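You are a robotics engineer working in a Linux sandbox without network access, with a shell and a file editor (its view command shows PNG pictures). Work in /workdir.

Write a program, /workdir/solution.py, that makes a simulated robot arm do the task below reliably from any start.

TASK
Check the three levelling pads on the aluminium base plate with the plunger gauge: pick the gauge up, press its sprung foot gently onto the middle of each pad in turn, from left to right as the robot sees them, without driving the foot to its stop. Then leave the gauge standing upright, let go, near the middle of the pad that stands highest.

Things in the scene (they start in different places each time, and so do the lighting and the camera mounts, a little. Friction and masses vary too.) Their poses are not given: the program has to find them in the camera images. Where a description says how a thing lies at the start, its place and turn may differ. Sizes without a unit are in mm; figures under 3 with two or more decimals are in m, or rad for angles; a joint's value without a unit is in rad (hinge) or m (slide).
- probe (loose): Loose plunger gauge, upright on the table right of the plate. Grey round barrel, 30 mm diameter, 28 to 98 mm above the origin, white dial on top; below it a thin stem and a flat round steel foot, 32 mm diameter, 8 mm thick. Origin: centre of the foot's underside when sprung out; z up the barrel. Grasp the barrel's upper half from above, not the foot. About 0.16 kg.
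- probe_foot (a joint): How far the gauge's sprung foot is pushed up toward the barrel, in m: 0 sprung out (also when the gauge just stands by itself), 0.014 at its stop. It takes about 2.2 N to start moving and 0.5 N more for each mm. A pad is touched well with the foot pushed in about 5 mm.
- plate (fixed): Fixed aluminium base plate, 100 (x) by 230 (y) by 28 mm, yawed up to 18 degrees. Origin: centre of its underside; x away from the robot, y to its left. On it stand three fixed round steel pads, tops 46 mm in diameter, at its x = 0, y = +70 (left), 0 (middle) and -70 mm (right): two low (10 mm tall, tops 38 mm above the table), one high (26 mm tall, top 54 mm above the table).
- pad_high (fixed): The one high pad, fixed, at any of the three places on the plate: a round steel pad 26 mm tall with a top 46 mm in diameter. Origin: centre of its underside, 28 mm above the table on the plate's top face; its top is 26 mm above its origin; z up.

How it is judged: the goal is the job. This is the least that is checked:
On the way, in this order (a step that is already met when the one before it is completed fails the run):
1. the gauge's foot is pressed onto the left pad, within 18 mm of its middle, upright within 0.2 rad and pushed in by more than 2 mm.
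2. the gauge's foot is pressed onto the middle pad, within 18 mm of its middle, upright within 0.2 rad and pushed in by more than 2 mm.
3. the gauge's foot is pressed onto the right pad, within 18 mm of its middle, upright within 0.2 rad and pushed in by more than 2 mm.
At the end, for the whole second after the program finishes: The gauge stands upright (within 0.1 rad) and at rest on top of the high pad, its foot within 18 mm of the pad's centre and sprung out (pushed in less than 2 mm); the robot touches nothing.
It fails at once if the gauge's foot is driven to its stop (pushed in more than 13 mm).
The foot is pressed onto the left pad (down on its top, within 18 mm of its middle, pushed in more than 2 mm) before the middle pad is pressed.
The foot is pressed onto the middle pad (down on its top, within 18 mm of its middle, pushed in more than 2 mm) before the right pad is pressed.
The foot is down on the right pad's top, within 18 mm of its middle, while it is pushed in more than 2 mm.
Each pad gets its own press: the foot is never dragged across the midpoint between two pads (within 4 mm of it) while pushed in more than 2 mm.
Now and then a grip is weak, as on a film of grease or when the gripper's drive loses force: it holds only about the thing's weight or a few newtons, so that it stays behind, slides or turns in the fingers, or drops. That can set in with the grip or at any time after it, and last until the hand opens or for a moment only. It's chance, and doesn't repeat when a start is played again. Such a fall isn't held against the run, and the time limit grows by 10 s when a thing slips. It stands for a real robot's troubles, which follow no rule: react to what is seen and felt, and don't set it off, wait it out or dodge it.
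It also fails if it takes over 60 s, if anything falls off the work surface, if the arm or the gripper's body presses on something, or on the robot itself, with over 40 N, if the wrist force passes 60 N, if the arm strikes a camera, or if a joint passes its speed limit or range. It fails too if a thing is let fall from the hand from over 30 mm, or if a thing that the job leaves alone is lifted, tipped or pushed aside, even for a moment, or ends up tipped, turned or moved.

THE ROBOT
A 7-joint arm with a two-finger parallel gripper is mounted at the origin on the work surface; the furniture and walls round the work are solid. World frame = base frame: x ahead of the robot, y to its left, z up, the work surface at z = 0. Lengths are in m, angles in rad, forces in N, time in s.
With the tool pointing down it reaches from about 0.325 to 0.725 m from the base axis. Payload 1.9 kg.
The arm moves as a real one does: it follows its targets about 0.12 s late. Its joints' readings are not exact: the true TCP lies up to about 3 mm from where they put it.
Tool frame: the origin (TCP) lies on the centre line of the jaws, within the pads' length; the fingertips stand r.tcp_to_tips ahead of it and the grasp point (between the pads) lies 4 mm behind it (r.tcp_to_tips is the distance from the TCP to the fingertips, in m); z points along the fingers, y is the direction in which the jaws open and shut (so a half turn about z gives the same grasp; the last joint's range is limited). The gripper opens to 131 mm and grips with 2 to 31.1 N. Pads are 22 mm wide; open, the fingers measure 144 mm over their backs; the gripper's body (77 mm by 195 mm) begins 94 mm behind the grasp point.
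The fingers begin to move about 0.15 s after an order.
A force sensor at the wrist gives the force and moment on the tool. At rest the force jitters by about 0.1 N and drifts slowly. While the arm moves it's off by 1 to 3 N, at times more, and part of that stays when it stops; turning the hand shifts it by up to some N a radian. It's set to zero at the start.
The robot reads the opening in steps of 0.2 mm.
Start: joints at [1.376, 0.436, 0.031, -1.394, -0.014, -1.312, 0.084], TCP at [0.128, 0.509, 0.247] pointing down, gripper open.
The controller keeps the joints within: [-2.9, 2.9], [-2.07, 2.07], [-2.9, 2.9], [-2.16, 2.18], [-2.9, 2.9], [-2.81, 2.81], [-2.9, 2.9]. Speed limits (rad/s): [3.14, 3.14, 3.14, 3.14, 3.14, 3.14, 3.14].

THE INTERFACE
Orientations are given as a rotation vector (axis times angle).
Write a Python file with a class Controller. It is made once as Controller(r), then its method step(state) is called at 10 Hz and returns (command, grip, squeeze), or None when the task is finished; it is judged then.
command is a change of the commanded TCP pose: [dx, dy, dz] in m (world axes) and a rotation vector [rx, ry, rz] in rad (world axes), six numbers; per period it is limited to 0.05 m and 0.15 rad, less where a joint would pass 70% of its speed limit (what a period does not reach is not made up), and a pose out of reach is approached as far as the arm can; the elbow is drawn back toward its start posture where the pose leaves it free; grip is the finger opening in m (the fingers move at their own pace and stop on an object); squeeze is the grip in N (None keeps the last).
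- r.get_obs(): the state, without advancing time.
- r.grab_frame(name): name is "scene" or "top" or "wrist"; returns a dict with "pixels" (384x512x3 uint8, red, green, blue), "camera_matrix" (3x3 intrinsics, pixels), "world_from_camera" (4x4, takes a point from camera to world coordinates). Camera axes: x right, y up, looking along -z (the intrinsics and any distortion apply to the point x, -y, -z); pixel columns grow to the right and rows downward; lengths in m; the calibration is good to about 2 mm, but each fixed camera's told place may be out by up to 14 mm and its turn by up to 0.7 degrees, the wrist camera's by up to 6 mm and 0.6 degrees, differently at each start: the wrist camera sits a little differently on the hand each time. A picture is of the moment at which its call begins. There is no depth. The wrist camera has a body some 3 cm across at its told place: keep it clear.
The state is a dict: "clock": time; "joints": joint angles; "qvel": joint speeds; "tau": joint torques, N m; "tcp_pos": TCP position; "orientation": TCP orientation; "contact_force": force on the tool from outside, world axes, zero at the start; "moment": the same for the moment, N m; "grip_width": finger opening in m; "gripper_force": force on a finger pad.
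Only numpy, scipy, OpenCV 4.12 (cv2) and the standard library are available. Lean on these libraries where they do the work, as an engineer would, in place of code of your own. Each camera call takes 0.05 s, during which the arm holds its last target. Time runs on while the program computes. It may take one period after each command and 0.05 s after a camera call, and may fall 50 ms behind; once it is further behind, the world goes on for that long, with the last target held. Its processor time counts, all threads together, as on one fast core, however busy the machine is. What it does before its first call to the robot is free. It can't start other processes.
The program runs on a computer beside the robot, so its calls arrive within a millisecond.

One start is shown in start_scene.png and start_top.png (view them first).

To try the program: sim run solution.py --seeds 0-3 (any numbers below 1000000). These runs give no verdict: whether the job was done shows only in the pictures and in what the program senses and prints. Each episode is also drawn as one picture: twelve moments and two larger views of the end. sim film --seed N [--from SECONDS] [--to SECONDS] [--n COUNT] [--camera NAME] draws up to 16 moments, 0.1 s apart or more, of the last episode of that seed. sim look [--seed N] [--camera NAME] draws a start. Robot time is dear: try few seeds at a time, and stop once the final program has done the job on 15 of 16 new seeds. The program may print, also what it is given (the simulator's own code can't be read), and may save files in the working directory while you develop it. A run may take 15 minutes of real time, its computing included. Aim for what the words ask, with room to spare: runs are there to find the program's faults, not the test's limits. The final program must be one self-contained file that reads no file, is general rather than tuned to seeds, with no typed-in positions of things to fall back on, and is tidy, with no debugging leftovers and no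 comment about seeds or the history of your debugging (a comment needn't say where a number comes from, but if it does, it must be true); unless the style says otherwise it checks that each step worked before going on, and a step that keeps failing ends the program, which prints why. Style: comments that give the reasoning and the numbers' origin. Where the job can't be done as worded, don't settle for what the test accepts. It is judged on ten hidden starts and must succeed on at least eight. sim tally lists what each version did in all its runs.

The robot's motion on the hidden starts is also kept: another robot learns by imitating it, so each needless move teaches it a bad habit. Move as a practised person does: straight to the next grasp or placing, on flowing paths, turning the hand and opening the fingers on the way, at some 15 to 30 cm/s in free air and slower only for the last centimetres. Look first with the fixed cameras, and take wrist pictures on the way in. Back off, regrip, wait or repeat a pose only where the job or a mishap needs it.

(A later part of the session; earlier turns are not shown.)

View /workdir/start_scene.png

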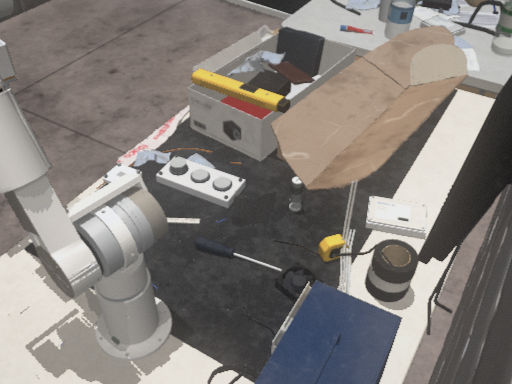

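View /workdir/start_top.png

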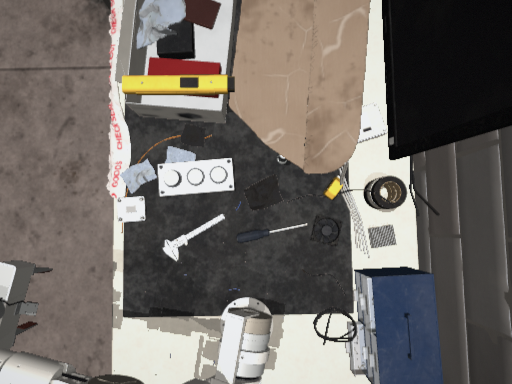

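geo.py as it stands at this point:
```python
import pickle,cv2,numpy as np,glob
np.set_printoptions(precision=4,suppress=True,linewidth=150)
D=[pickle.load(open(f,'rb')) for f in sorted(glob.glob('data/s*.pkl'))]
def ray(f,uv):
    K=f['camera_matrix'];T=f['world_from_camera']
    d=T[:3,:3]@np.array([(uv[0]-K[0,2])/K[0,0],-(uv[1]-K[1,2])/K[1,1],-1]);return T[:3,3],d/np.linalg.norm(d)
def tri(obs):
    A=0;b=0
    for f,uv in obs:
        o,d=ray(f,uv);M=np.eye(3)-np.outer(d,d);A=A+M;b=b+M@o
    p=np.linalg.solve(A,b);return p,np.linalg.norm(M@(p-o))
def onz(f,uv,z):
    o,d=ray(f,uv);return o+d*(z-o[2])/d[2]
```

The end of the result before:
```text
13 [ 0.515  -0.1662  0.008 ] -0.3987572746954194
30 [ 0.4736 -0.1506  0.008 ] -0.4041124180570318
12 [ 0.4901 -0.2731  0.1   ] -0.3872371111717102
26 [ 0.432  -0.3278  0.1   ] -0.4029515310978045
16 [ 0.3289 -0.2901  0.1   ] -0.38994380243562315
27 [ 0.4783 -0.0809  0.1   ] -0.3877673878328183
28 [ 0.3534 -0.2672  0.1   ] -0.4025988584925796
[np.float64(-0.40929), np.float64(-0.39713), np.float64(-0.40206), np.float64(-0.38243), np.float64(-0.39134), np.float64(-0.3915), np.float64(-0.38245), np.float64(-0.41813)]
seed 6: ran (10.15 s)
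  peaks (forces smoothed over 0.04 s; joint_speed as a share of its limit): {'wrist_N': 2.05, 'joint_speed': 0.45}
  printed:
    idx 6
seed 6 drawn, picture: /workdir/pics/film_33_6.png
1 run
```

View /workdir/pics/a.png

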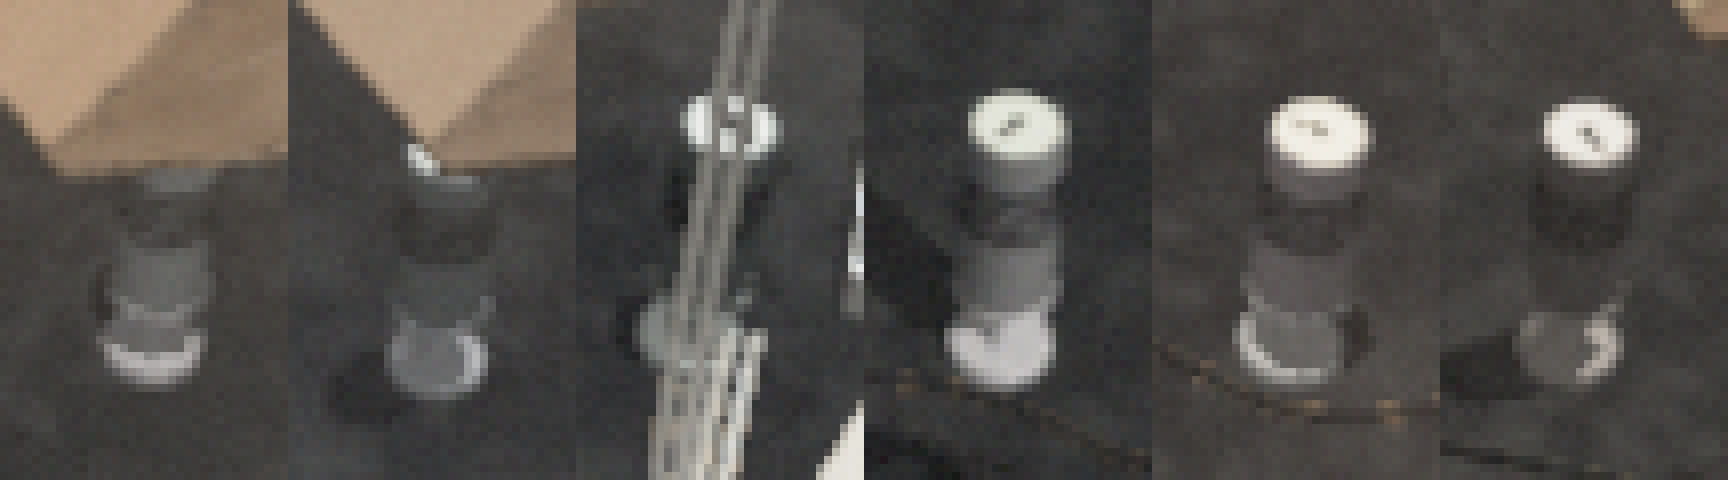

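```bash
cd /workdir; cat > w.py <<'E'
import sys
from geo import *
log,fr=pickle.load(open(sys.argv[1],'rb'))
ims=[f['pixels'].copy() for o,f in fr]
for (o,f),im in zip(fr,ims): cv2.putText(im,'%.2f '%o['clock']+str(o['tcp_pos'].round(3)),(3,15),0,.5,(255,255,0),1)
while len(ims)%4: ims.append(ims[0]*0)
cv2.imwrite('pics/a.png',np.vstack([np.hstack(ims[i:i+4]) for i in range(0,len(ims),4)])[...,::-1])
for o,p in log: print('%.2f'%o['clock'],p,o['tcp_pos']-p,o['contact_force'].round(2),o['joints'].round(2),o['grip_width'])
E
python3 w.py data/e06.pkl
```

View /workdir/pics/a.png

View /workdir/pics/film_33_6.png

```text
0.05 [0.127  0.509  0.2416] [0. 0. 0.] [-0.02 -0.01  0.4 ] [ 1.38  0.44  0.03 -1.39 -0.01 -1.31  0.08] 0.131211
0.15 [0.1292 0.5064 0.2415] [-0.0022  0.0026  0.    ] [-0.18  0.    0.1 ] [ 1.38  0.44  0.03 -1.39 -0.01 -1.31  0.08] 0.131211
0.25 [0.1352 0.499  0.241 ] [-0.0061  0.0077  0.0017] [-1.11  0.77  0.35] [ 1.37  0.44  0.03 -1.4  -0.01 -1.31  0.07] 0.126636
0.35 [0.1448 0.4872 0.2403] [-0.0089  0.012   0.0036] [0.89 0.68 0.83] [ 1.36  0.42  0.03 -1.42 -0.01 -1.3   0.04] 0.10797
0.50 [0.1575 0.4717 0.2394] [-0.0101  0.0147  0.0049] [-0.45  0.92  0.75] [ 1.34  0.4   0.02 -1.45 -0.01 -1.29 -0.02] 0.07686
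0.60 [0.1728 0.4529 0.2383] [-0.0157  0.0201  0.0048] [0.4  1.08 0.46] [ 1.32  0.38  0.01 -1.49 -0.   -1.27 -0.08] 0.070821
0.70 [0.1903 0.4315 0.237 ] [-0.0171  0.0231  0.0056] [0.3  0.34 0.83] [ 1.28  0.36  0.   -1.52 -0.   -1.26 -0.16] 0.070089
0.80 [0.2096 0.4079 0.2355] [-0.0192  0.0257  0.006 ] [-2.03 -0.27  1.45] [ 1.24  0.33 -0.01 -1.57  0.   -1.24 -0.26] 0.070089
0.95 [0.2302 0.3827 0.234 ] [-0.017   0.0238  0.0066] [-1.13  3.15 -0.81] [ 1.19  0.3  -0.03 -1.61  0.01 -1.23 -0.38] 0.070089
1.05 [0.2516 0.3564 0.2324] [-0.0219  0.0291  0.0064] [-0.02  0.4  -0.65] [ 1.15  0.28 -0.04 -1.64  0.01 -1.21 -0.49] 0.070089
1.15 [0.2735 0.3295 0.2308] [-0.0218  0.0295  0.0069] [3.46 0.55 1.42] [ 1.09  0.27 -0.06 -1.67  0.02 -1.2  -0.62] 0.070089
1.25 [0.2954 0.3027 0.2292] [-0.022   0.0298  0.007 ] [ 3.35 -1.51  1.16] [ 1.03  0.25 -0.08 -1.69  0.02 -1.19 -0.76] 0.070089
1.40 [0.3169 0.2764 0.2276] [-0.0184  0.0247  0.0069] [-1.59  0.91 -0.11] [ 0.96  0.24 -0.1  -1.71  0.03 -1.18 -0.92] 0.070089
1.50 [0.3375 0.2512 0.2261] [-0.0207  0.0283  0.007 ] [-3.16 -1.73  0.03] [ 0.9   0.24 -0.11 -1.72  0.03 -1.18 -1.04] 0.070089
1.60 [0.3567 0.2276 0.2247] [-0.0195  0.0265  0.0075] [-2.49 -1.77  2.05] [ 0.83  0.25 -0.12 -1.72  0.04 -1.18 -1.17] 0.070089
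1.70 [0.3742 0.2061 0.2234] [-0.0182  0.0239  0.0068] [-1.92  0.24  0.04] [ 0.77  0.26 -0.13 -1.71  0.04 -1.17 -1.3 ] 0.070089
1.85 [0.3895 0.1873 0.2222] [-0.0136  0.0172  0.0062] [-2.11  0.17  0.57] [ 0.69  0.27 -0.14 -1.7   0.05 -1.17 -1.43] 0.070089
1.95 [0.4022 0.1718 0.2213] [-0.0126  0.0174  0.0064] [-0.45 -0.39 -1.96] [ 0.65  0.28 -0.14 -1.69  0.05 -1.17 -1.52] 0.070089
2.05 [0.4118 0.1601 0.2206] [-0.0098  0.0136  0.006 ] [-1.4   0.91 -0.5 ] [ 0.6   0.3  -0.14 -1.67  0.05 -1.18 -1.6 ] 0.070089
2.15 [0.4179 0.1526 0.2202] [-0.006   0.008   0.0056] [ 0.01  0.34 -0.06] [ 0.56  0.31 -0.14 -1.66  0.05 -1.18 -1.66] 0.070089
2.30 [0.42 0.15 0.22] [-0.0012  0.0017  0.005 ] [-0.64  0.29  0.18] [ 0.53  0.31 -0.14 -1.65  0.06 -1.18 -1.7 ] 0.070089
2.40 [0.4199 0.1472 0.2196] [0.0007 0.0032 0.0053] [-0.34  0.64 -0.81] [ 0.53  0.32 -0.14 -1.65  0.06 -1.18 -1.72] 0.070089
2.50 [0.4197 0.1392 0.2186] [0.0015 0.0085 0.006 ] [ 0.39 -0.39  0.77] [ 0.52  0.31 -0.13 -1.65  0.06 -1.18 -1.73] 0.070089
2.65 [0.4194 0.1267 0.217 ] [0.0015 0.0121 0.0061] [-0.39  0.54  1.22] [ 0.5   0.31 -0.13 -1.66  0.05 -1.17 -1.76] 0.070089
2.75 [0.4191 0.1104 0.215 ] [0.0017 0.0177 0.0068] [-0.69 -0.44 -0.85] [ 0.48  0.3  -0.13 -1.67  0.05 -1.17 -1.81] 0.070089
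2.85 [0.4186 0.0908 0.2125] [0.0019 0.0213 0.0075] [-1.1   0.29  0.16] [ 0.45  0.3  -0.14 -1.69  0.05 -1.16 -1.87] 0.070089
3.00 [0.4181 0.0686 0.2096] [0.002  0.021  0.0077] [-0.83  0.68 -0.29] [ 0.41  0.29 -0.15 -1.71  0.06 -1.15 -1.95] 0.070089
3.10 [0.4175 0.0445 0.2066] [0.0023 0.0264 0.0082] [0.01 1.96 0.51] [ 0.37  0.29 -0.15 -1.72  0.06 -1.14 -2.03] 0.070089
3.20 [0.4169 0.0191 0.2033] [0.0024 0.0279 0.0086] [0.41 2.18 2.2 ] [ 0.32  0.28 -0.16 -1.74  0.06 -1.13 -2.12] 0.070089
3.35 [ 0.4163 -0.007   0.2   ] [0.002  0.0247 0.0084] [-0.39  2.34  1.34] [ 0.26  0.28 -0.16 -1.75  0.06 -1.12 -2.24] 0.070089
3.45 [ 0.4156 -0.0331  0.1967] [0.0029 0.0288 0.0094] [-0.5   1.1   2.49] [ 0.21  0.28 -0.17 -1.75  0.06 -1.11 -2.34] 0.070089
3.55 [ 0.415  -0.0585  0.1934] [0.0027 0.0283 0.0094] [-0.84 -2.11 -1.7 ] [ 0.15  0.29 -0.17 -1.76  0.06 -1.1  -2.44] 0.070089
3.70 [ 0.4144 -0.0826  0.1904] [0.0014 0.0229 0.0082] [-1.92  0.97 -0.09] [ 0.08  0.3  -0.18 -1.76  0.07 -1.1  -2.56] 0.070089
3.80 [ 0.4139 -0.1048  0.1875] [0.0018 0.0243 0.0084] [-0.76  0.22  0.67] [ 0.03  0.31 -0.18 -1.75  0.07 -1.09 -2.65] 0.070089
3.90 [ 0.4134 -0.1244  0.185 ] [0.0016 0.0222 0.0081] [-0.61  1.   -0.19] [-0.02  0.32 -0.18 -1.74  0.07 -1.09 -2.73] 0.070089
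4.05 [ 0.4131 -0.1407  0.183 ] [0.0006 0.0156 0.0069] [-1.45  0.52  0.46] [-0.08  0.34 -0.17 -1.73  0.07 -1.09 -2.82] 0.070089
4.15 [ 0.4128 -0.1532  0.1814] [0.0015 0.0146 0.0067] [-0.04  0.15 -0.83] [-0.14  0.34 -0.13 -1.73  0.05 -1.08 -2.86] 0.070089
4.25 [ 0.4126 -0.1612  0.1804] [0.0013 0.0098 0.0056] [0.16 0.22 0.06] [-0.22  0.33 -0.06 -1.74  0.03 -1.08 -2.88] 0.070089
4.40 [ 0.4125 -0.164   0.18  ] [0.0008 0.0024 0.0051] [-0.5   0.56 -0.35] [-0.31  0.32  0.03 -1.75 -0.01 -1.08 -2.89] 0.070089
4.50 [ 0.4159 -0.1661  0.1794] [-0.002   0.0019  0.0056] [-0.8  -0.99 -0.1 ] [-0.34  0.32  0.06 -1.76 -0.02 -1.08 -2.89] 0.070089
4.65 [ 0.425  -0.1718  0.1777] [-0.0071  0.0053  0.0069] [-2.19  0.13  0.62] [-0.35  0.32  0.07 -1.75 -0.02 -1.08 -2.89] 0.070089
4.75 [ 0.4378 -0.1798  0.1753] [-0.0112  0.0083  0.0079] [-0.99 -0.12  0.8 ] [-0.37  0.34  0.08 -1.72 -0.03 -1.08 -2.89] 0.070089
4.90 [ 0.4525 -0.189   0.1725] [-0.0131  0.009   0.0067] [-2.03  1.59 -1.03] [-0.39  0.38  0.1  -1.68 -0.04 -1.1  -2.89] 0.070089
5.00 [ 0.4672 -0.1982  0.1697] [-0.014   0.01    0.0079] [0.11 0.27 0.24] [-0.4   0.41  0.12 -1.64 -0.05 -1.1  -2.89] 0.070089
5.15 [ 0.48   -0.2062  0.1673] [-0.012   0.008   0.0057] [-1.35  0.54 -0.8 ] [-0.42  0.45  0.14 -1.59 -0.06 -1.12 -2.89] 0.070089
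5.25 [ 0.4891 -0.2119  0.1656] [-0.009   0.0068  0.0062] [-0.94 -0.18 -0.83] [-0.43  0.47  0.15 -1.55 -0.07 -1.13 -2.89] 0.070089
5.40 [ 0.4925 -0.214   0.165 ] [-0.0034  0.0026  0.0038] [-0.8  -0.26 -0.25] [-0.44  0.5   0.15 -1.52 -0.08 -1.14 -2.89] 0.070089
5.50 [ 0.4925 -0.214   0.165 ] [0.0005 0.0007 0.0045] [-0.04 -0.45  0.97] [-0.44  0.51  0.16 -1.51 -0.08 -1.14 -2.89] 0.070089
5.60 [ 0.4925 -0.214   0.165 ] [0.0008 0.0003 0.0046] [-0.87 -0.38  0.46] [-0.45  0.51  0.16 -1.5  -0.08 -1.15 -2.89] 0.070089
5.70 [ 0.4925 -0.214   0.165 ] [0.0011 0.0003 0.0049] [-0.62 -0.02  0.36] [-0.45  0.51  0.16 -1.5  -0.08 -1.15 -2.89] 0.070089
5.85 [ 0.4925 -0.214   0.165 ] [0.0012 0.0001 0.005 ] [-0.69 -0.29  0.33] [-0.45  0.51  0.16 -1.5  -0.08 -1.15 -2.89] 0.070089
5.95 [ 0.4925 -0.214   0.163 ] [0.0012 0.0001 0.0069] [-0.64  0.09  0.39] [-0.45  0.51  0.16 -1.5  -0.08 -1.15 -2.89] 0.070089
6.05 [ 0.4925 -0.214   0.161 ] [ 0.0019 -0.      0.0077] [-0.62  0.06  0.59] [-0.45  0.51  0.16 -1.5  -0.08 -1.14 -2.89] 0.070089
6.15 [ 0.4925 -0.214   0.159 ] [0.0015 0.0002 0.0072] [-0.68  0.19  0.22] [-0.45  0.51  0.16 -1.51 -0.08 -1.14 -2.89] 0.070089
6.25 [ 0.4925 -0.214   0.157 ] [0.0015 0.0001 0.0071] [-0.59  0.43  1.05] [-0.45  0.51  0.16 -1.51 -0.08 -1.13 -2.89] 0.070089
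6.35 [ 0.4925 -0.214   0.155 ] [ 0.0012 -0.0003  0.007 ] [-0.79  0.42  0.44] [-0.45  0.52  0.16 -1.51 -0.08 -1.13 -2.89] 0.070089
6.45 [ 0.4925 -0.214   0.153 ] [ 0.0012 -0.0002  0.007 ] [-1.09 -0.35 -0.02] [-0.44  0.52  0.16 -1.52 -0.08 -1.12 -2.89] 0.070089
6.55 [ 0.4925 -0.214   0.151 ] [ 0.0012 -0.0001  0.007 ] [-1.15 -0.57  0.14] [-0.44  0.52  0.16 -1.52 -0.08 -1.12 -2.89] 0.070089
6.70 [ 0.4925 -0.214   0.149 ] [0.0012 0.     0.0066] [-0.77  0.14 -0.33] [-0.44  0.52  0.16 -1.52 -0.08 -1.11 -2.89] 0.070089
6.80 [ 0.4925 -0.214   0.147 ] [ 0.0014 -0.      0.0071] [-0.3   0.18  0.63] [-0.44  0.52  0.15 -1.52 -0.08 -1.11 -2.89] 0.070089
6.90 [ 0.4925 -0.214   0.145 ] [0.0013 0.     0.007 ] [-0.66 -0.57  0.19] [-0.44  0.53  0.15 -1.53 -0.08 -1.1  -2.89] 0.070089
7.00 [ 0.4925 -0.214   0.143 ] [0.0012 0.0001 0.007 ] [-0.99 -0.12  0.31] [-0.44  0.53  0.15 -1.53 -0.08 -1.1  -2.89] 0.070089
7.10 [ 0.4925 -0.214   0.141 ] [0.0012 0.0001 0.007 ] [-1.19  0.21  0.48] [-0.44  0.53  0.15 -1.53 -0.08 -1.09 -2.89] 0.070089
7.20 [ 0.4925 -0.214   0.139 ] [0.0012 0.0001 0.007 ] [-0.5  -0.39  0.13] [-0.44  0.53  0.15 -1.53 -0.08 -1.09 -2.89] 0.070089
7.30 [ 0.4925 -0.214   0.137 ] [0.0012 0.     0.007 ] [-0.58  0.1   1.2 ] [-0.44  0.54  0.15 -1.54 -0.08 -1.08 -2.89] 0.070089
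7.40 [ 0.4925 -0.214   0.135 ] [0.0012 0.0001 0.007 ] [-0.4   0.14  0.91] [-0.44  0.54  0.15 -1.54 -0.08 -1.08 -2.89] 0.070089
7.55 [ 0.4925 -0.214   0.133 ] [0.0012 0.     0.0066] [-0.75 -0.47  0.08] [-0.44  0.54  0.15 -1.54 -0.08 -1.07 -2.89] 0.070089
7.65 [ 0.4925 -0.214   0.131 ] [0.0014 0.     0.0071] [-0.34 -0.08  0.19] [-0.44  0.54  0.15 -1.54 -0.08 -1.07 -2.89] 0.070089
7.75 [ 0.4925 -0.214   0.129 ] [0.0012 0.     0.007 ] [-0.29 -0.05  0.32] [-0.44  0.55  0.15 -1.55 -0.08 -1.06 -2.89] 0.070089
7.85 [ 0.4925 -0.214   0.127 ] [0.0012 0.     0.007 ] [-0.61  0.14  0.54] [-0.44  0.55  0.15 -1.55 -0.09 -1.06 -2.89] 0.070089
7.95 [ 0.4925 -0.214   0.125 ] [0.0012 0.     0.007 ] [-0.62 -0.23  0.43] [-0.44  0.55  0.15 -1.55 -0.09 -1.05 -2.89] 0.070089
8.05 [ 0.4925 -0.214   0.123 ] [0.0013 0.     0.007 ] [-0.63 -0.27 -0.09] [-0.44  0.55  0.15 -1.55 -0.09 -1.05 -2.89] 0.070089
8.15 [ 0.4925 -0.214   0.121 ] [0.0013 0.0001 0.007 ] [-1.09 -0.26  0.64] [-0.44  0.55  0.15 -1.56 -0.09 -1.05 -2.89] 0.070089
8.25 [ 0.4925 -0.214   0.119 ] [0.0012 0.     0.007 ] [-0.21  0.   -0.67] [-0.44  0.56  0.15 -1.56 -0.09 -1.04 -2.89] 0.070089
8.40 [ 0.4925 -0.214   0.117 ] [0.0012 0.0001 0.0066] [-0.8   0.22  0.03] [-0.44  0.56  0.15 -1.56 -0.09 -1.04 -2.89] 0.070089
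8.50 [ 0.4925 -0.214   0.117 ] [0.0012 0.0001 0.0053] [-0.83  0.23  0.08] [-0.44  0.56  0.15 -1.56 -0.09 -1.03 -2.89] 0.070089
8.60 [ 0.4925 -0.214   0.117 ] [0.0012 0.0001 0.0048] [-0.88  0.16  0.34] [-0.44  0.56  0.15 -1.56 -0.09 -1.03 -2.89] 0.070089
8.70 [ 0.4925 -0.214   0.117 ] [0.0012 0.     0.0048] [-0.64  0.18  0.56] [-0.44  0.56  0.15 -1.56 -0.09 -1.03 -2.89] 0.070089
8.85 [ 0.4925 -0.214   0.117 ] [ 0.0013 -0.      0.0049] [-0.77  0.15  0.49] [-0.44  0.56  0.15 -1.56 -0.09 -1.03 -2.89] 0.070089
```

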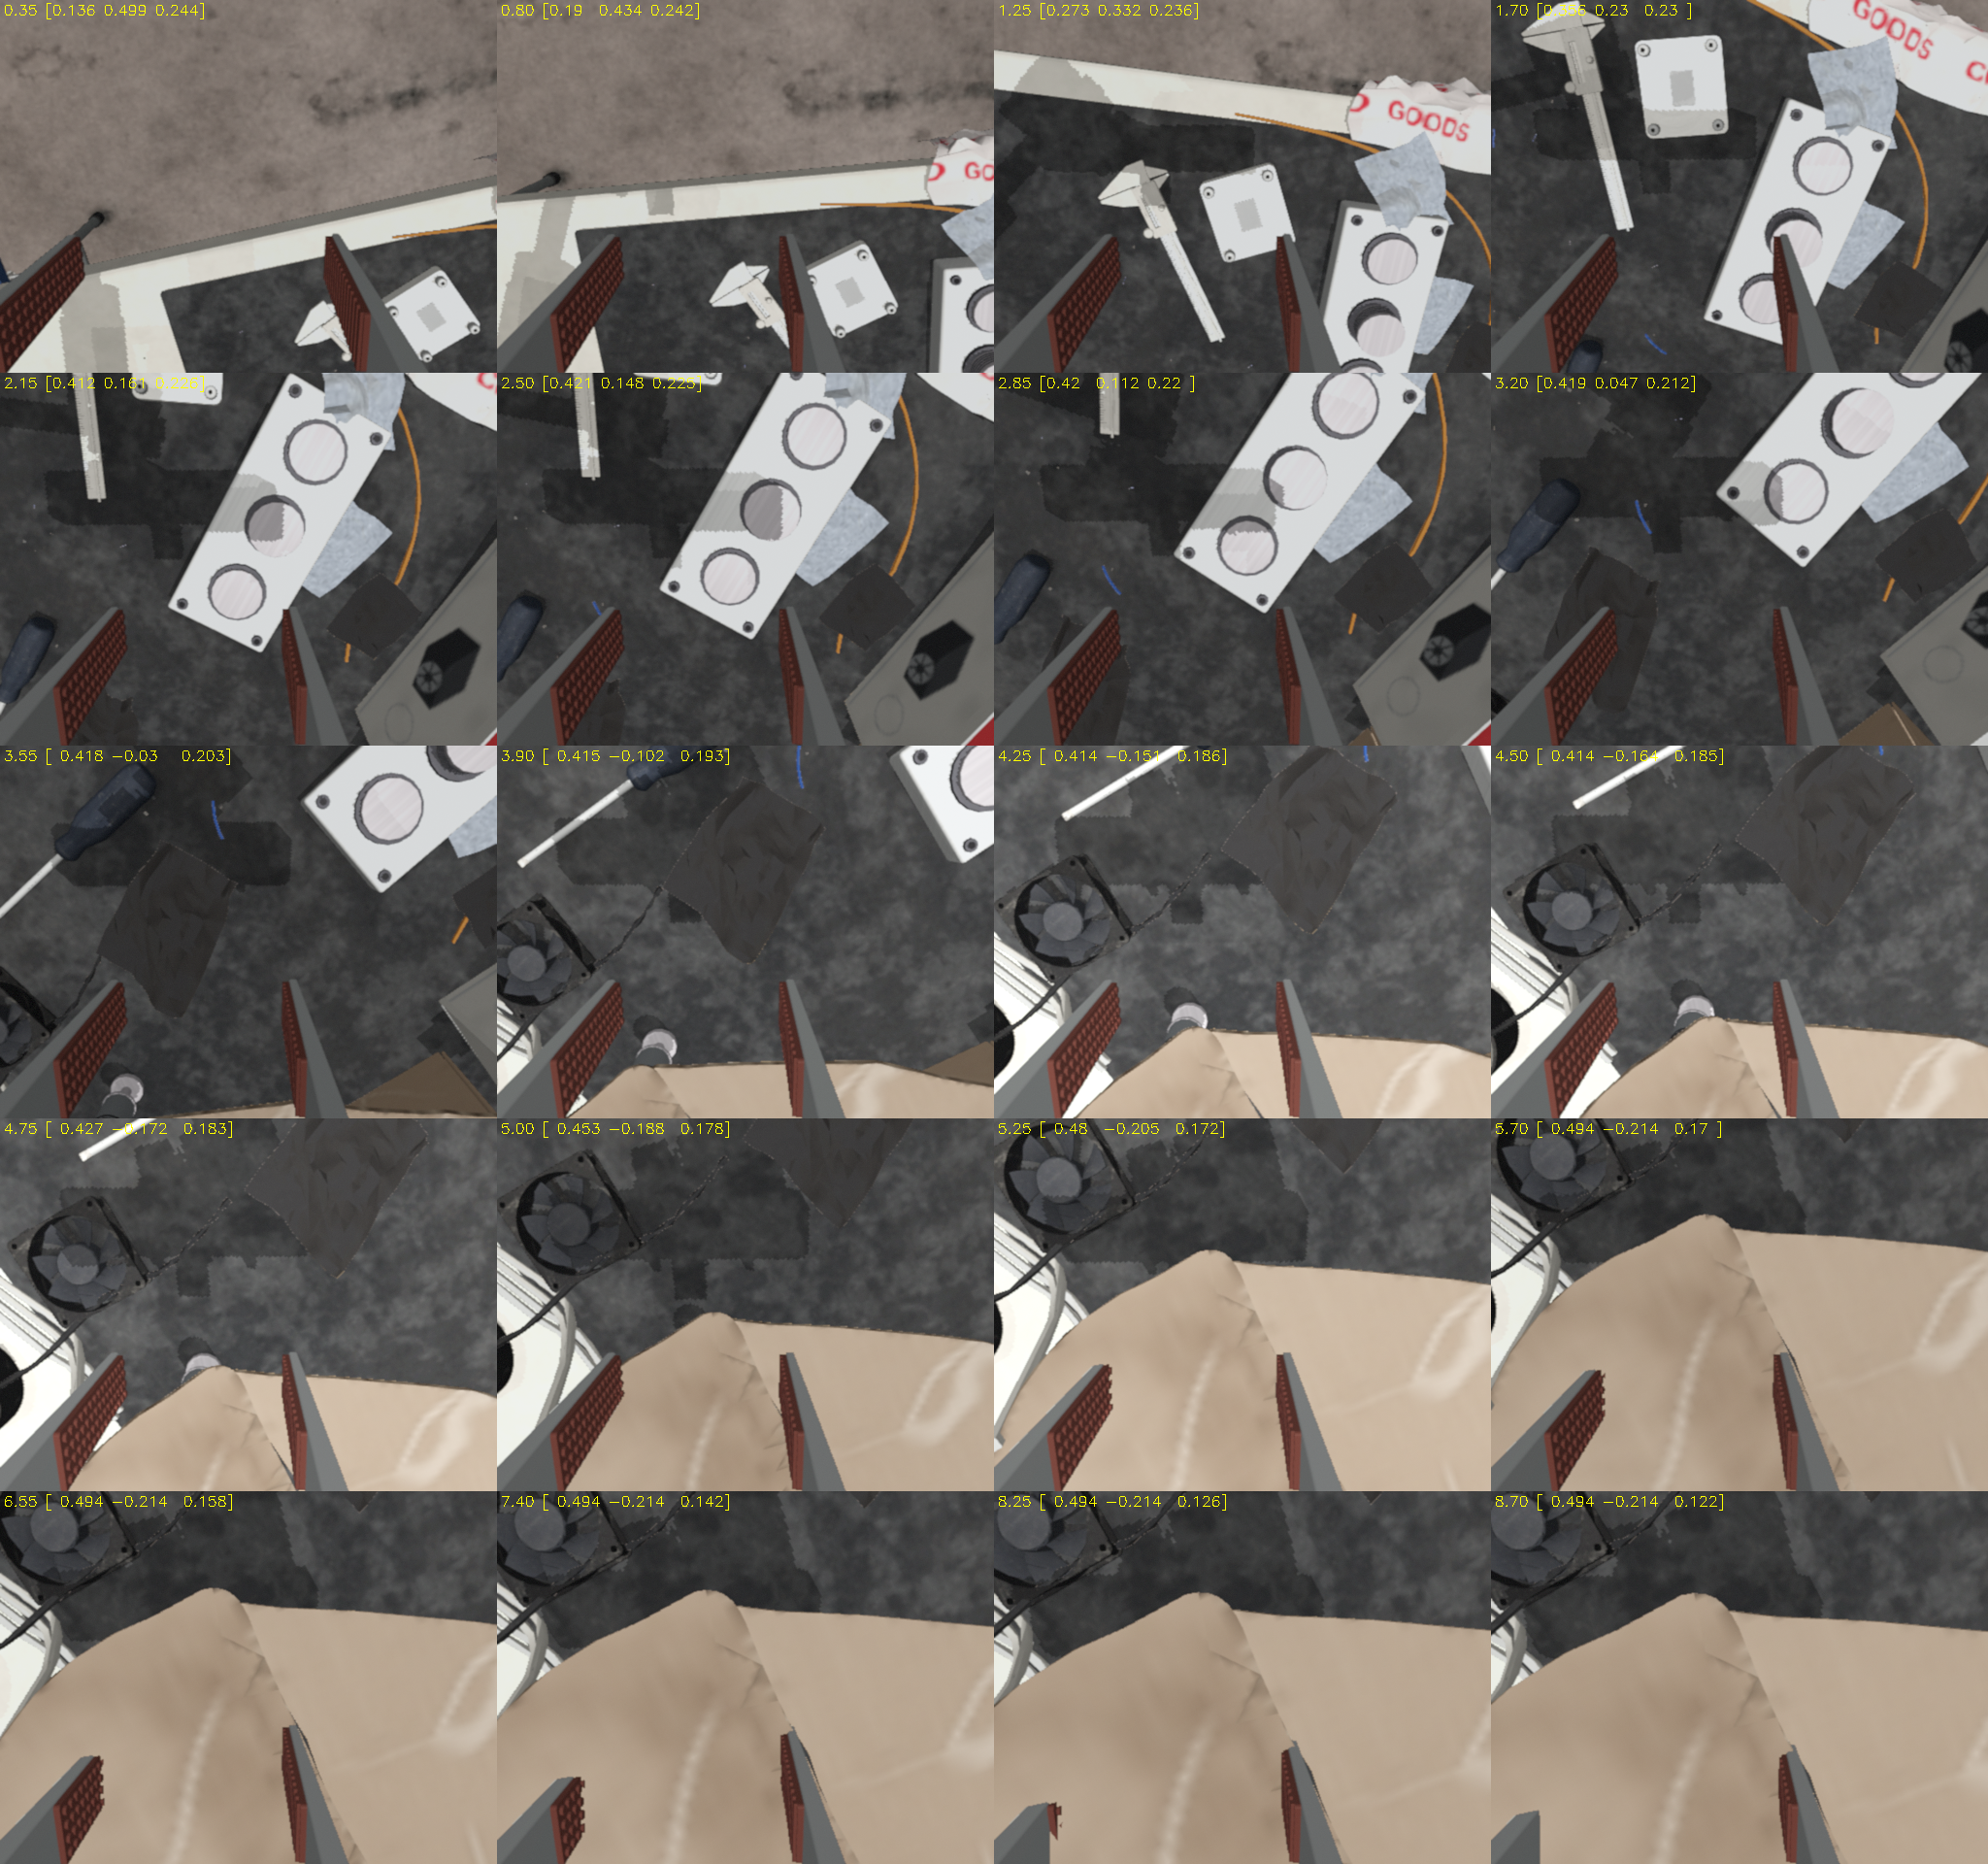

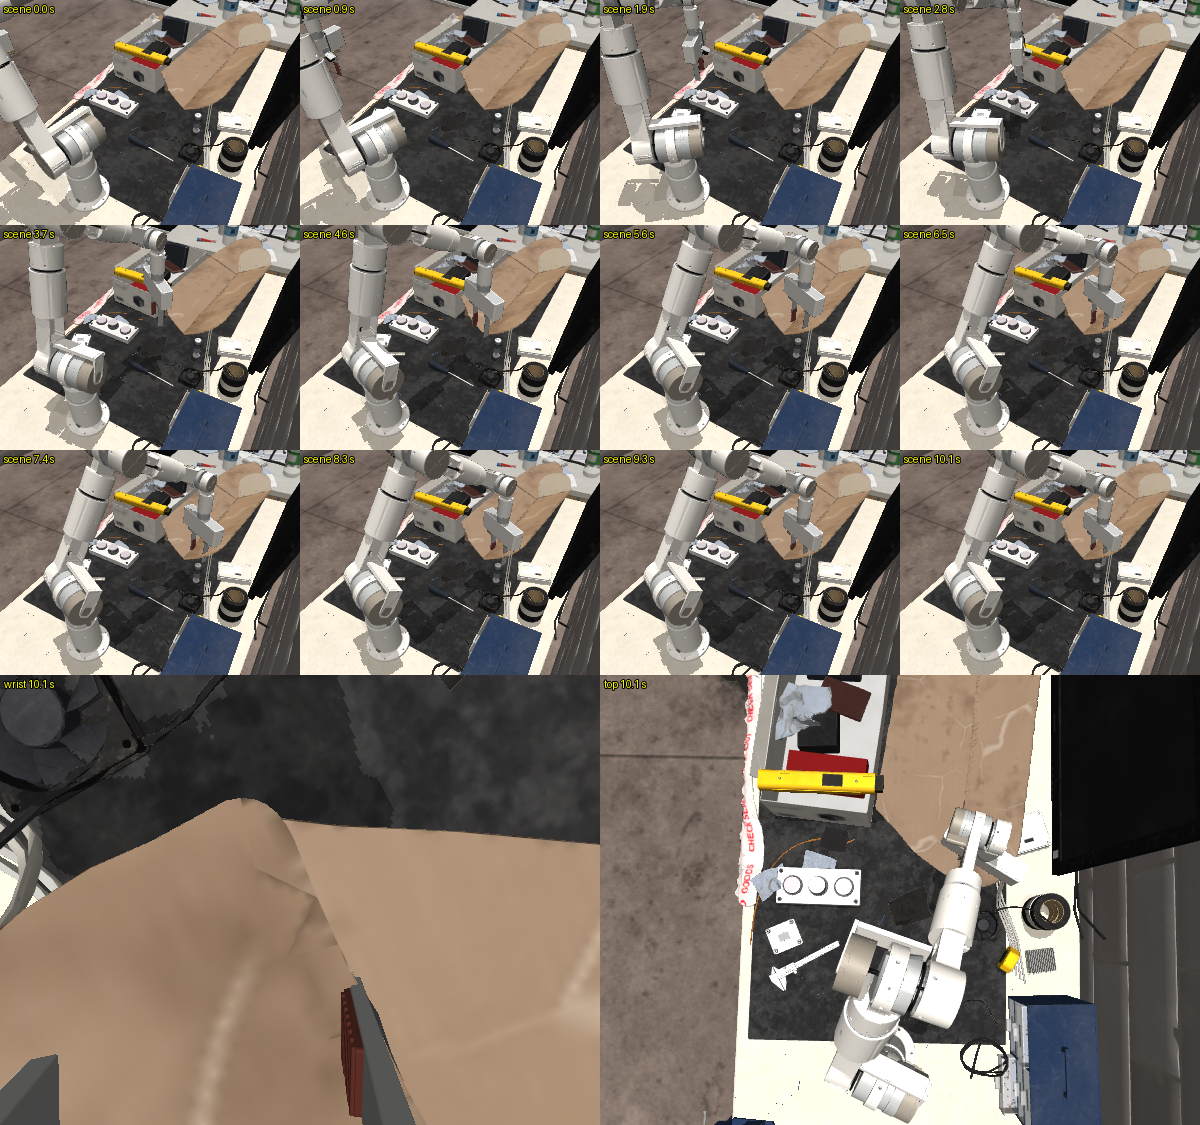

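```bash
cd /workdir; python3 - <<'E'
from geo import *
log,fr=pickle.load(open('data/e06.pkl','rb'))
def proj(f,P):
    T=f['world_from_camera'];c=(P-T[:3,3])@T[:3,:3];K=f['camera_matrix']
    return np.stack([K[0,2]+K[0,0]*c[...,0]/-c[...,2],K[1,2]-K[1,1]*c[...,1]/-c[...,2]],-1)
ims=[]
for k in (2,3,5,6):
    f=fr[k][1]
    X,Y=np.meshgrid(.52-np.arange(400)*.0004,.32-np.arange(700)*.0004,indexing='ij')
    uv=proj(f,np.stack([X,Y,X*0+.028],-1)).astype('f4')
    ims.append(cv2.remap(f['pixels'],uv,None,cv2.INTER_CUBIC))
cv2.imwrite('pics/a.png',np.vstack([np.hstack(ims[:2]),np.hstack(ims[2:])])[...,::-1])
ims=[]
for d in D[:12]:
    p=d['wrist']['pixels'];ims.append(cv2.resize(np.hstack([p[220:384,0:110],p[220:384,330:440]]),None,fx=2.2,fy=2.2,interpolation=cv2.INTER_CUBIC))
cv2.imwrite('pics/b.png',np.vstack([np.hstack(ims[i:i+4]) for i in (0,4,8)])[...,::-1])
E
```

View /workdir/pics/a.png

View /workdir/pics/b.png

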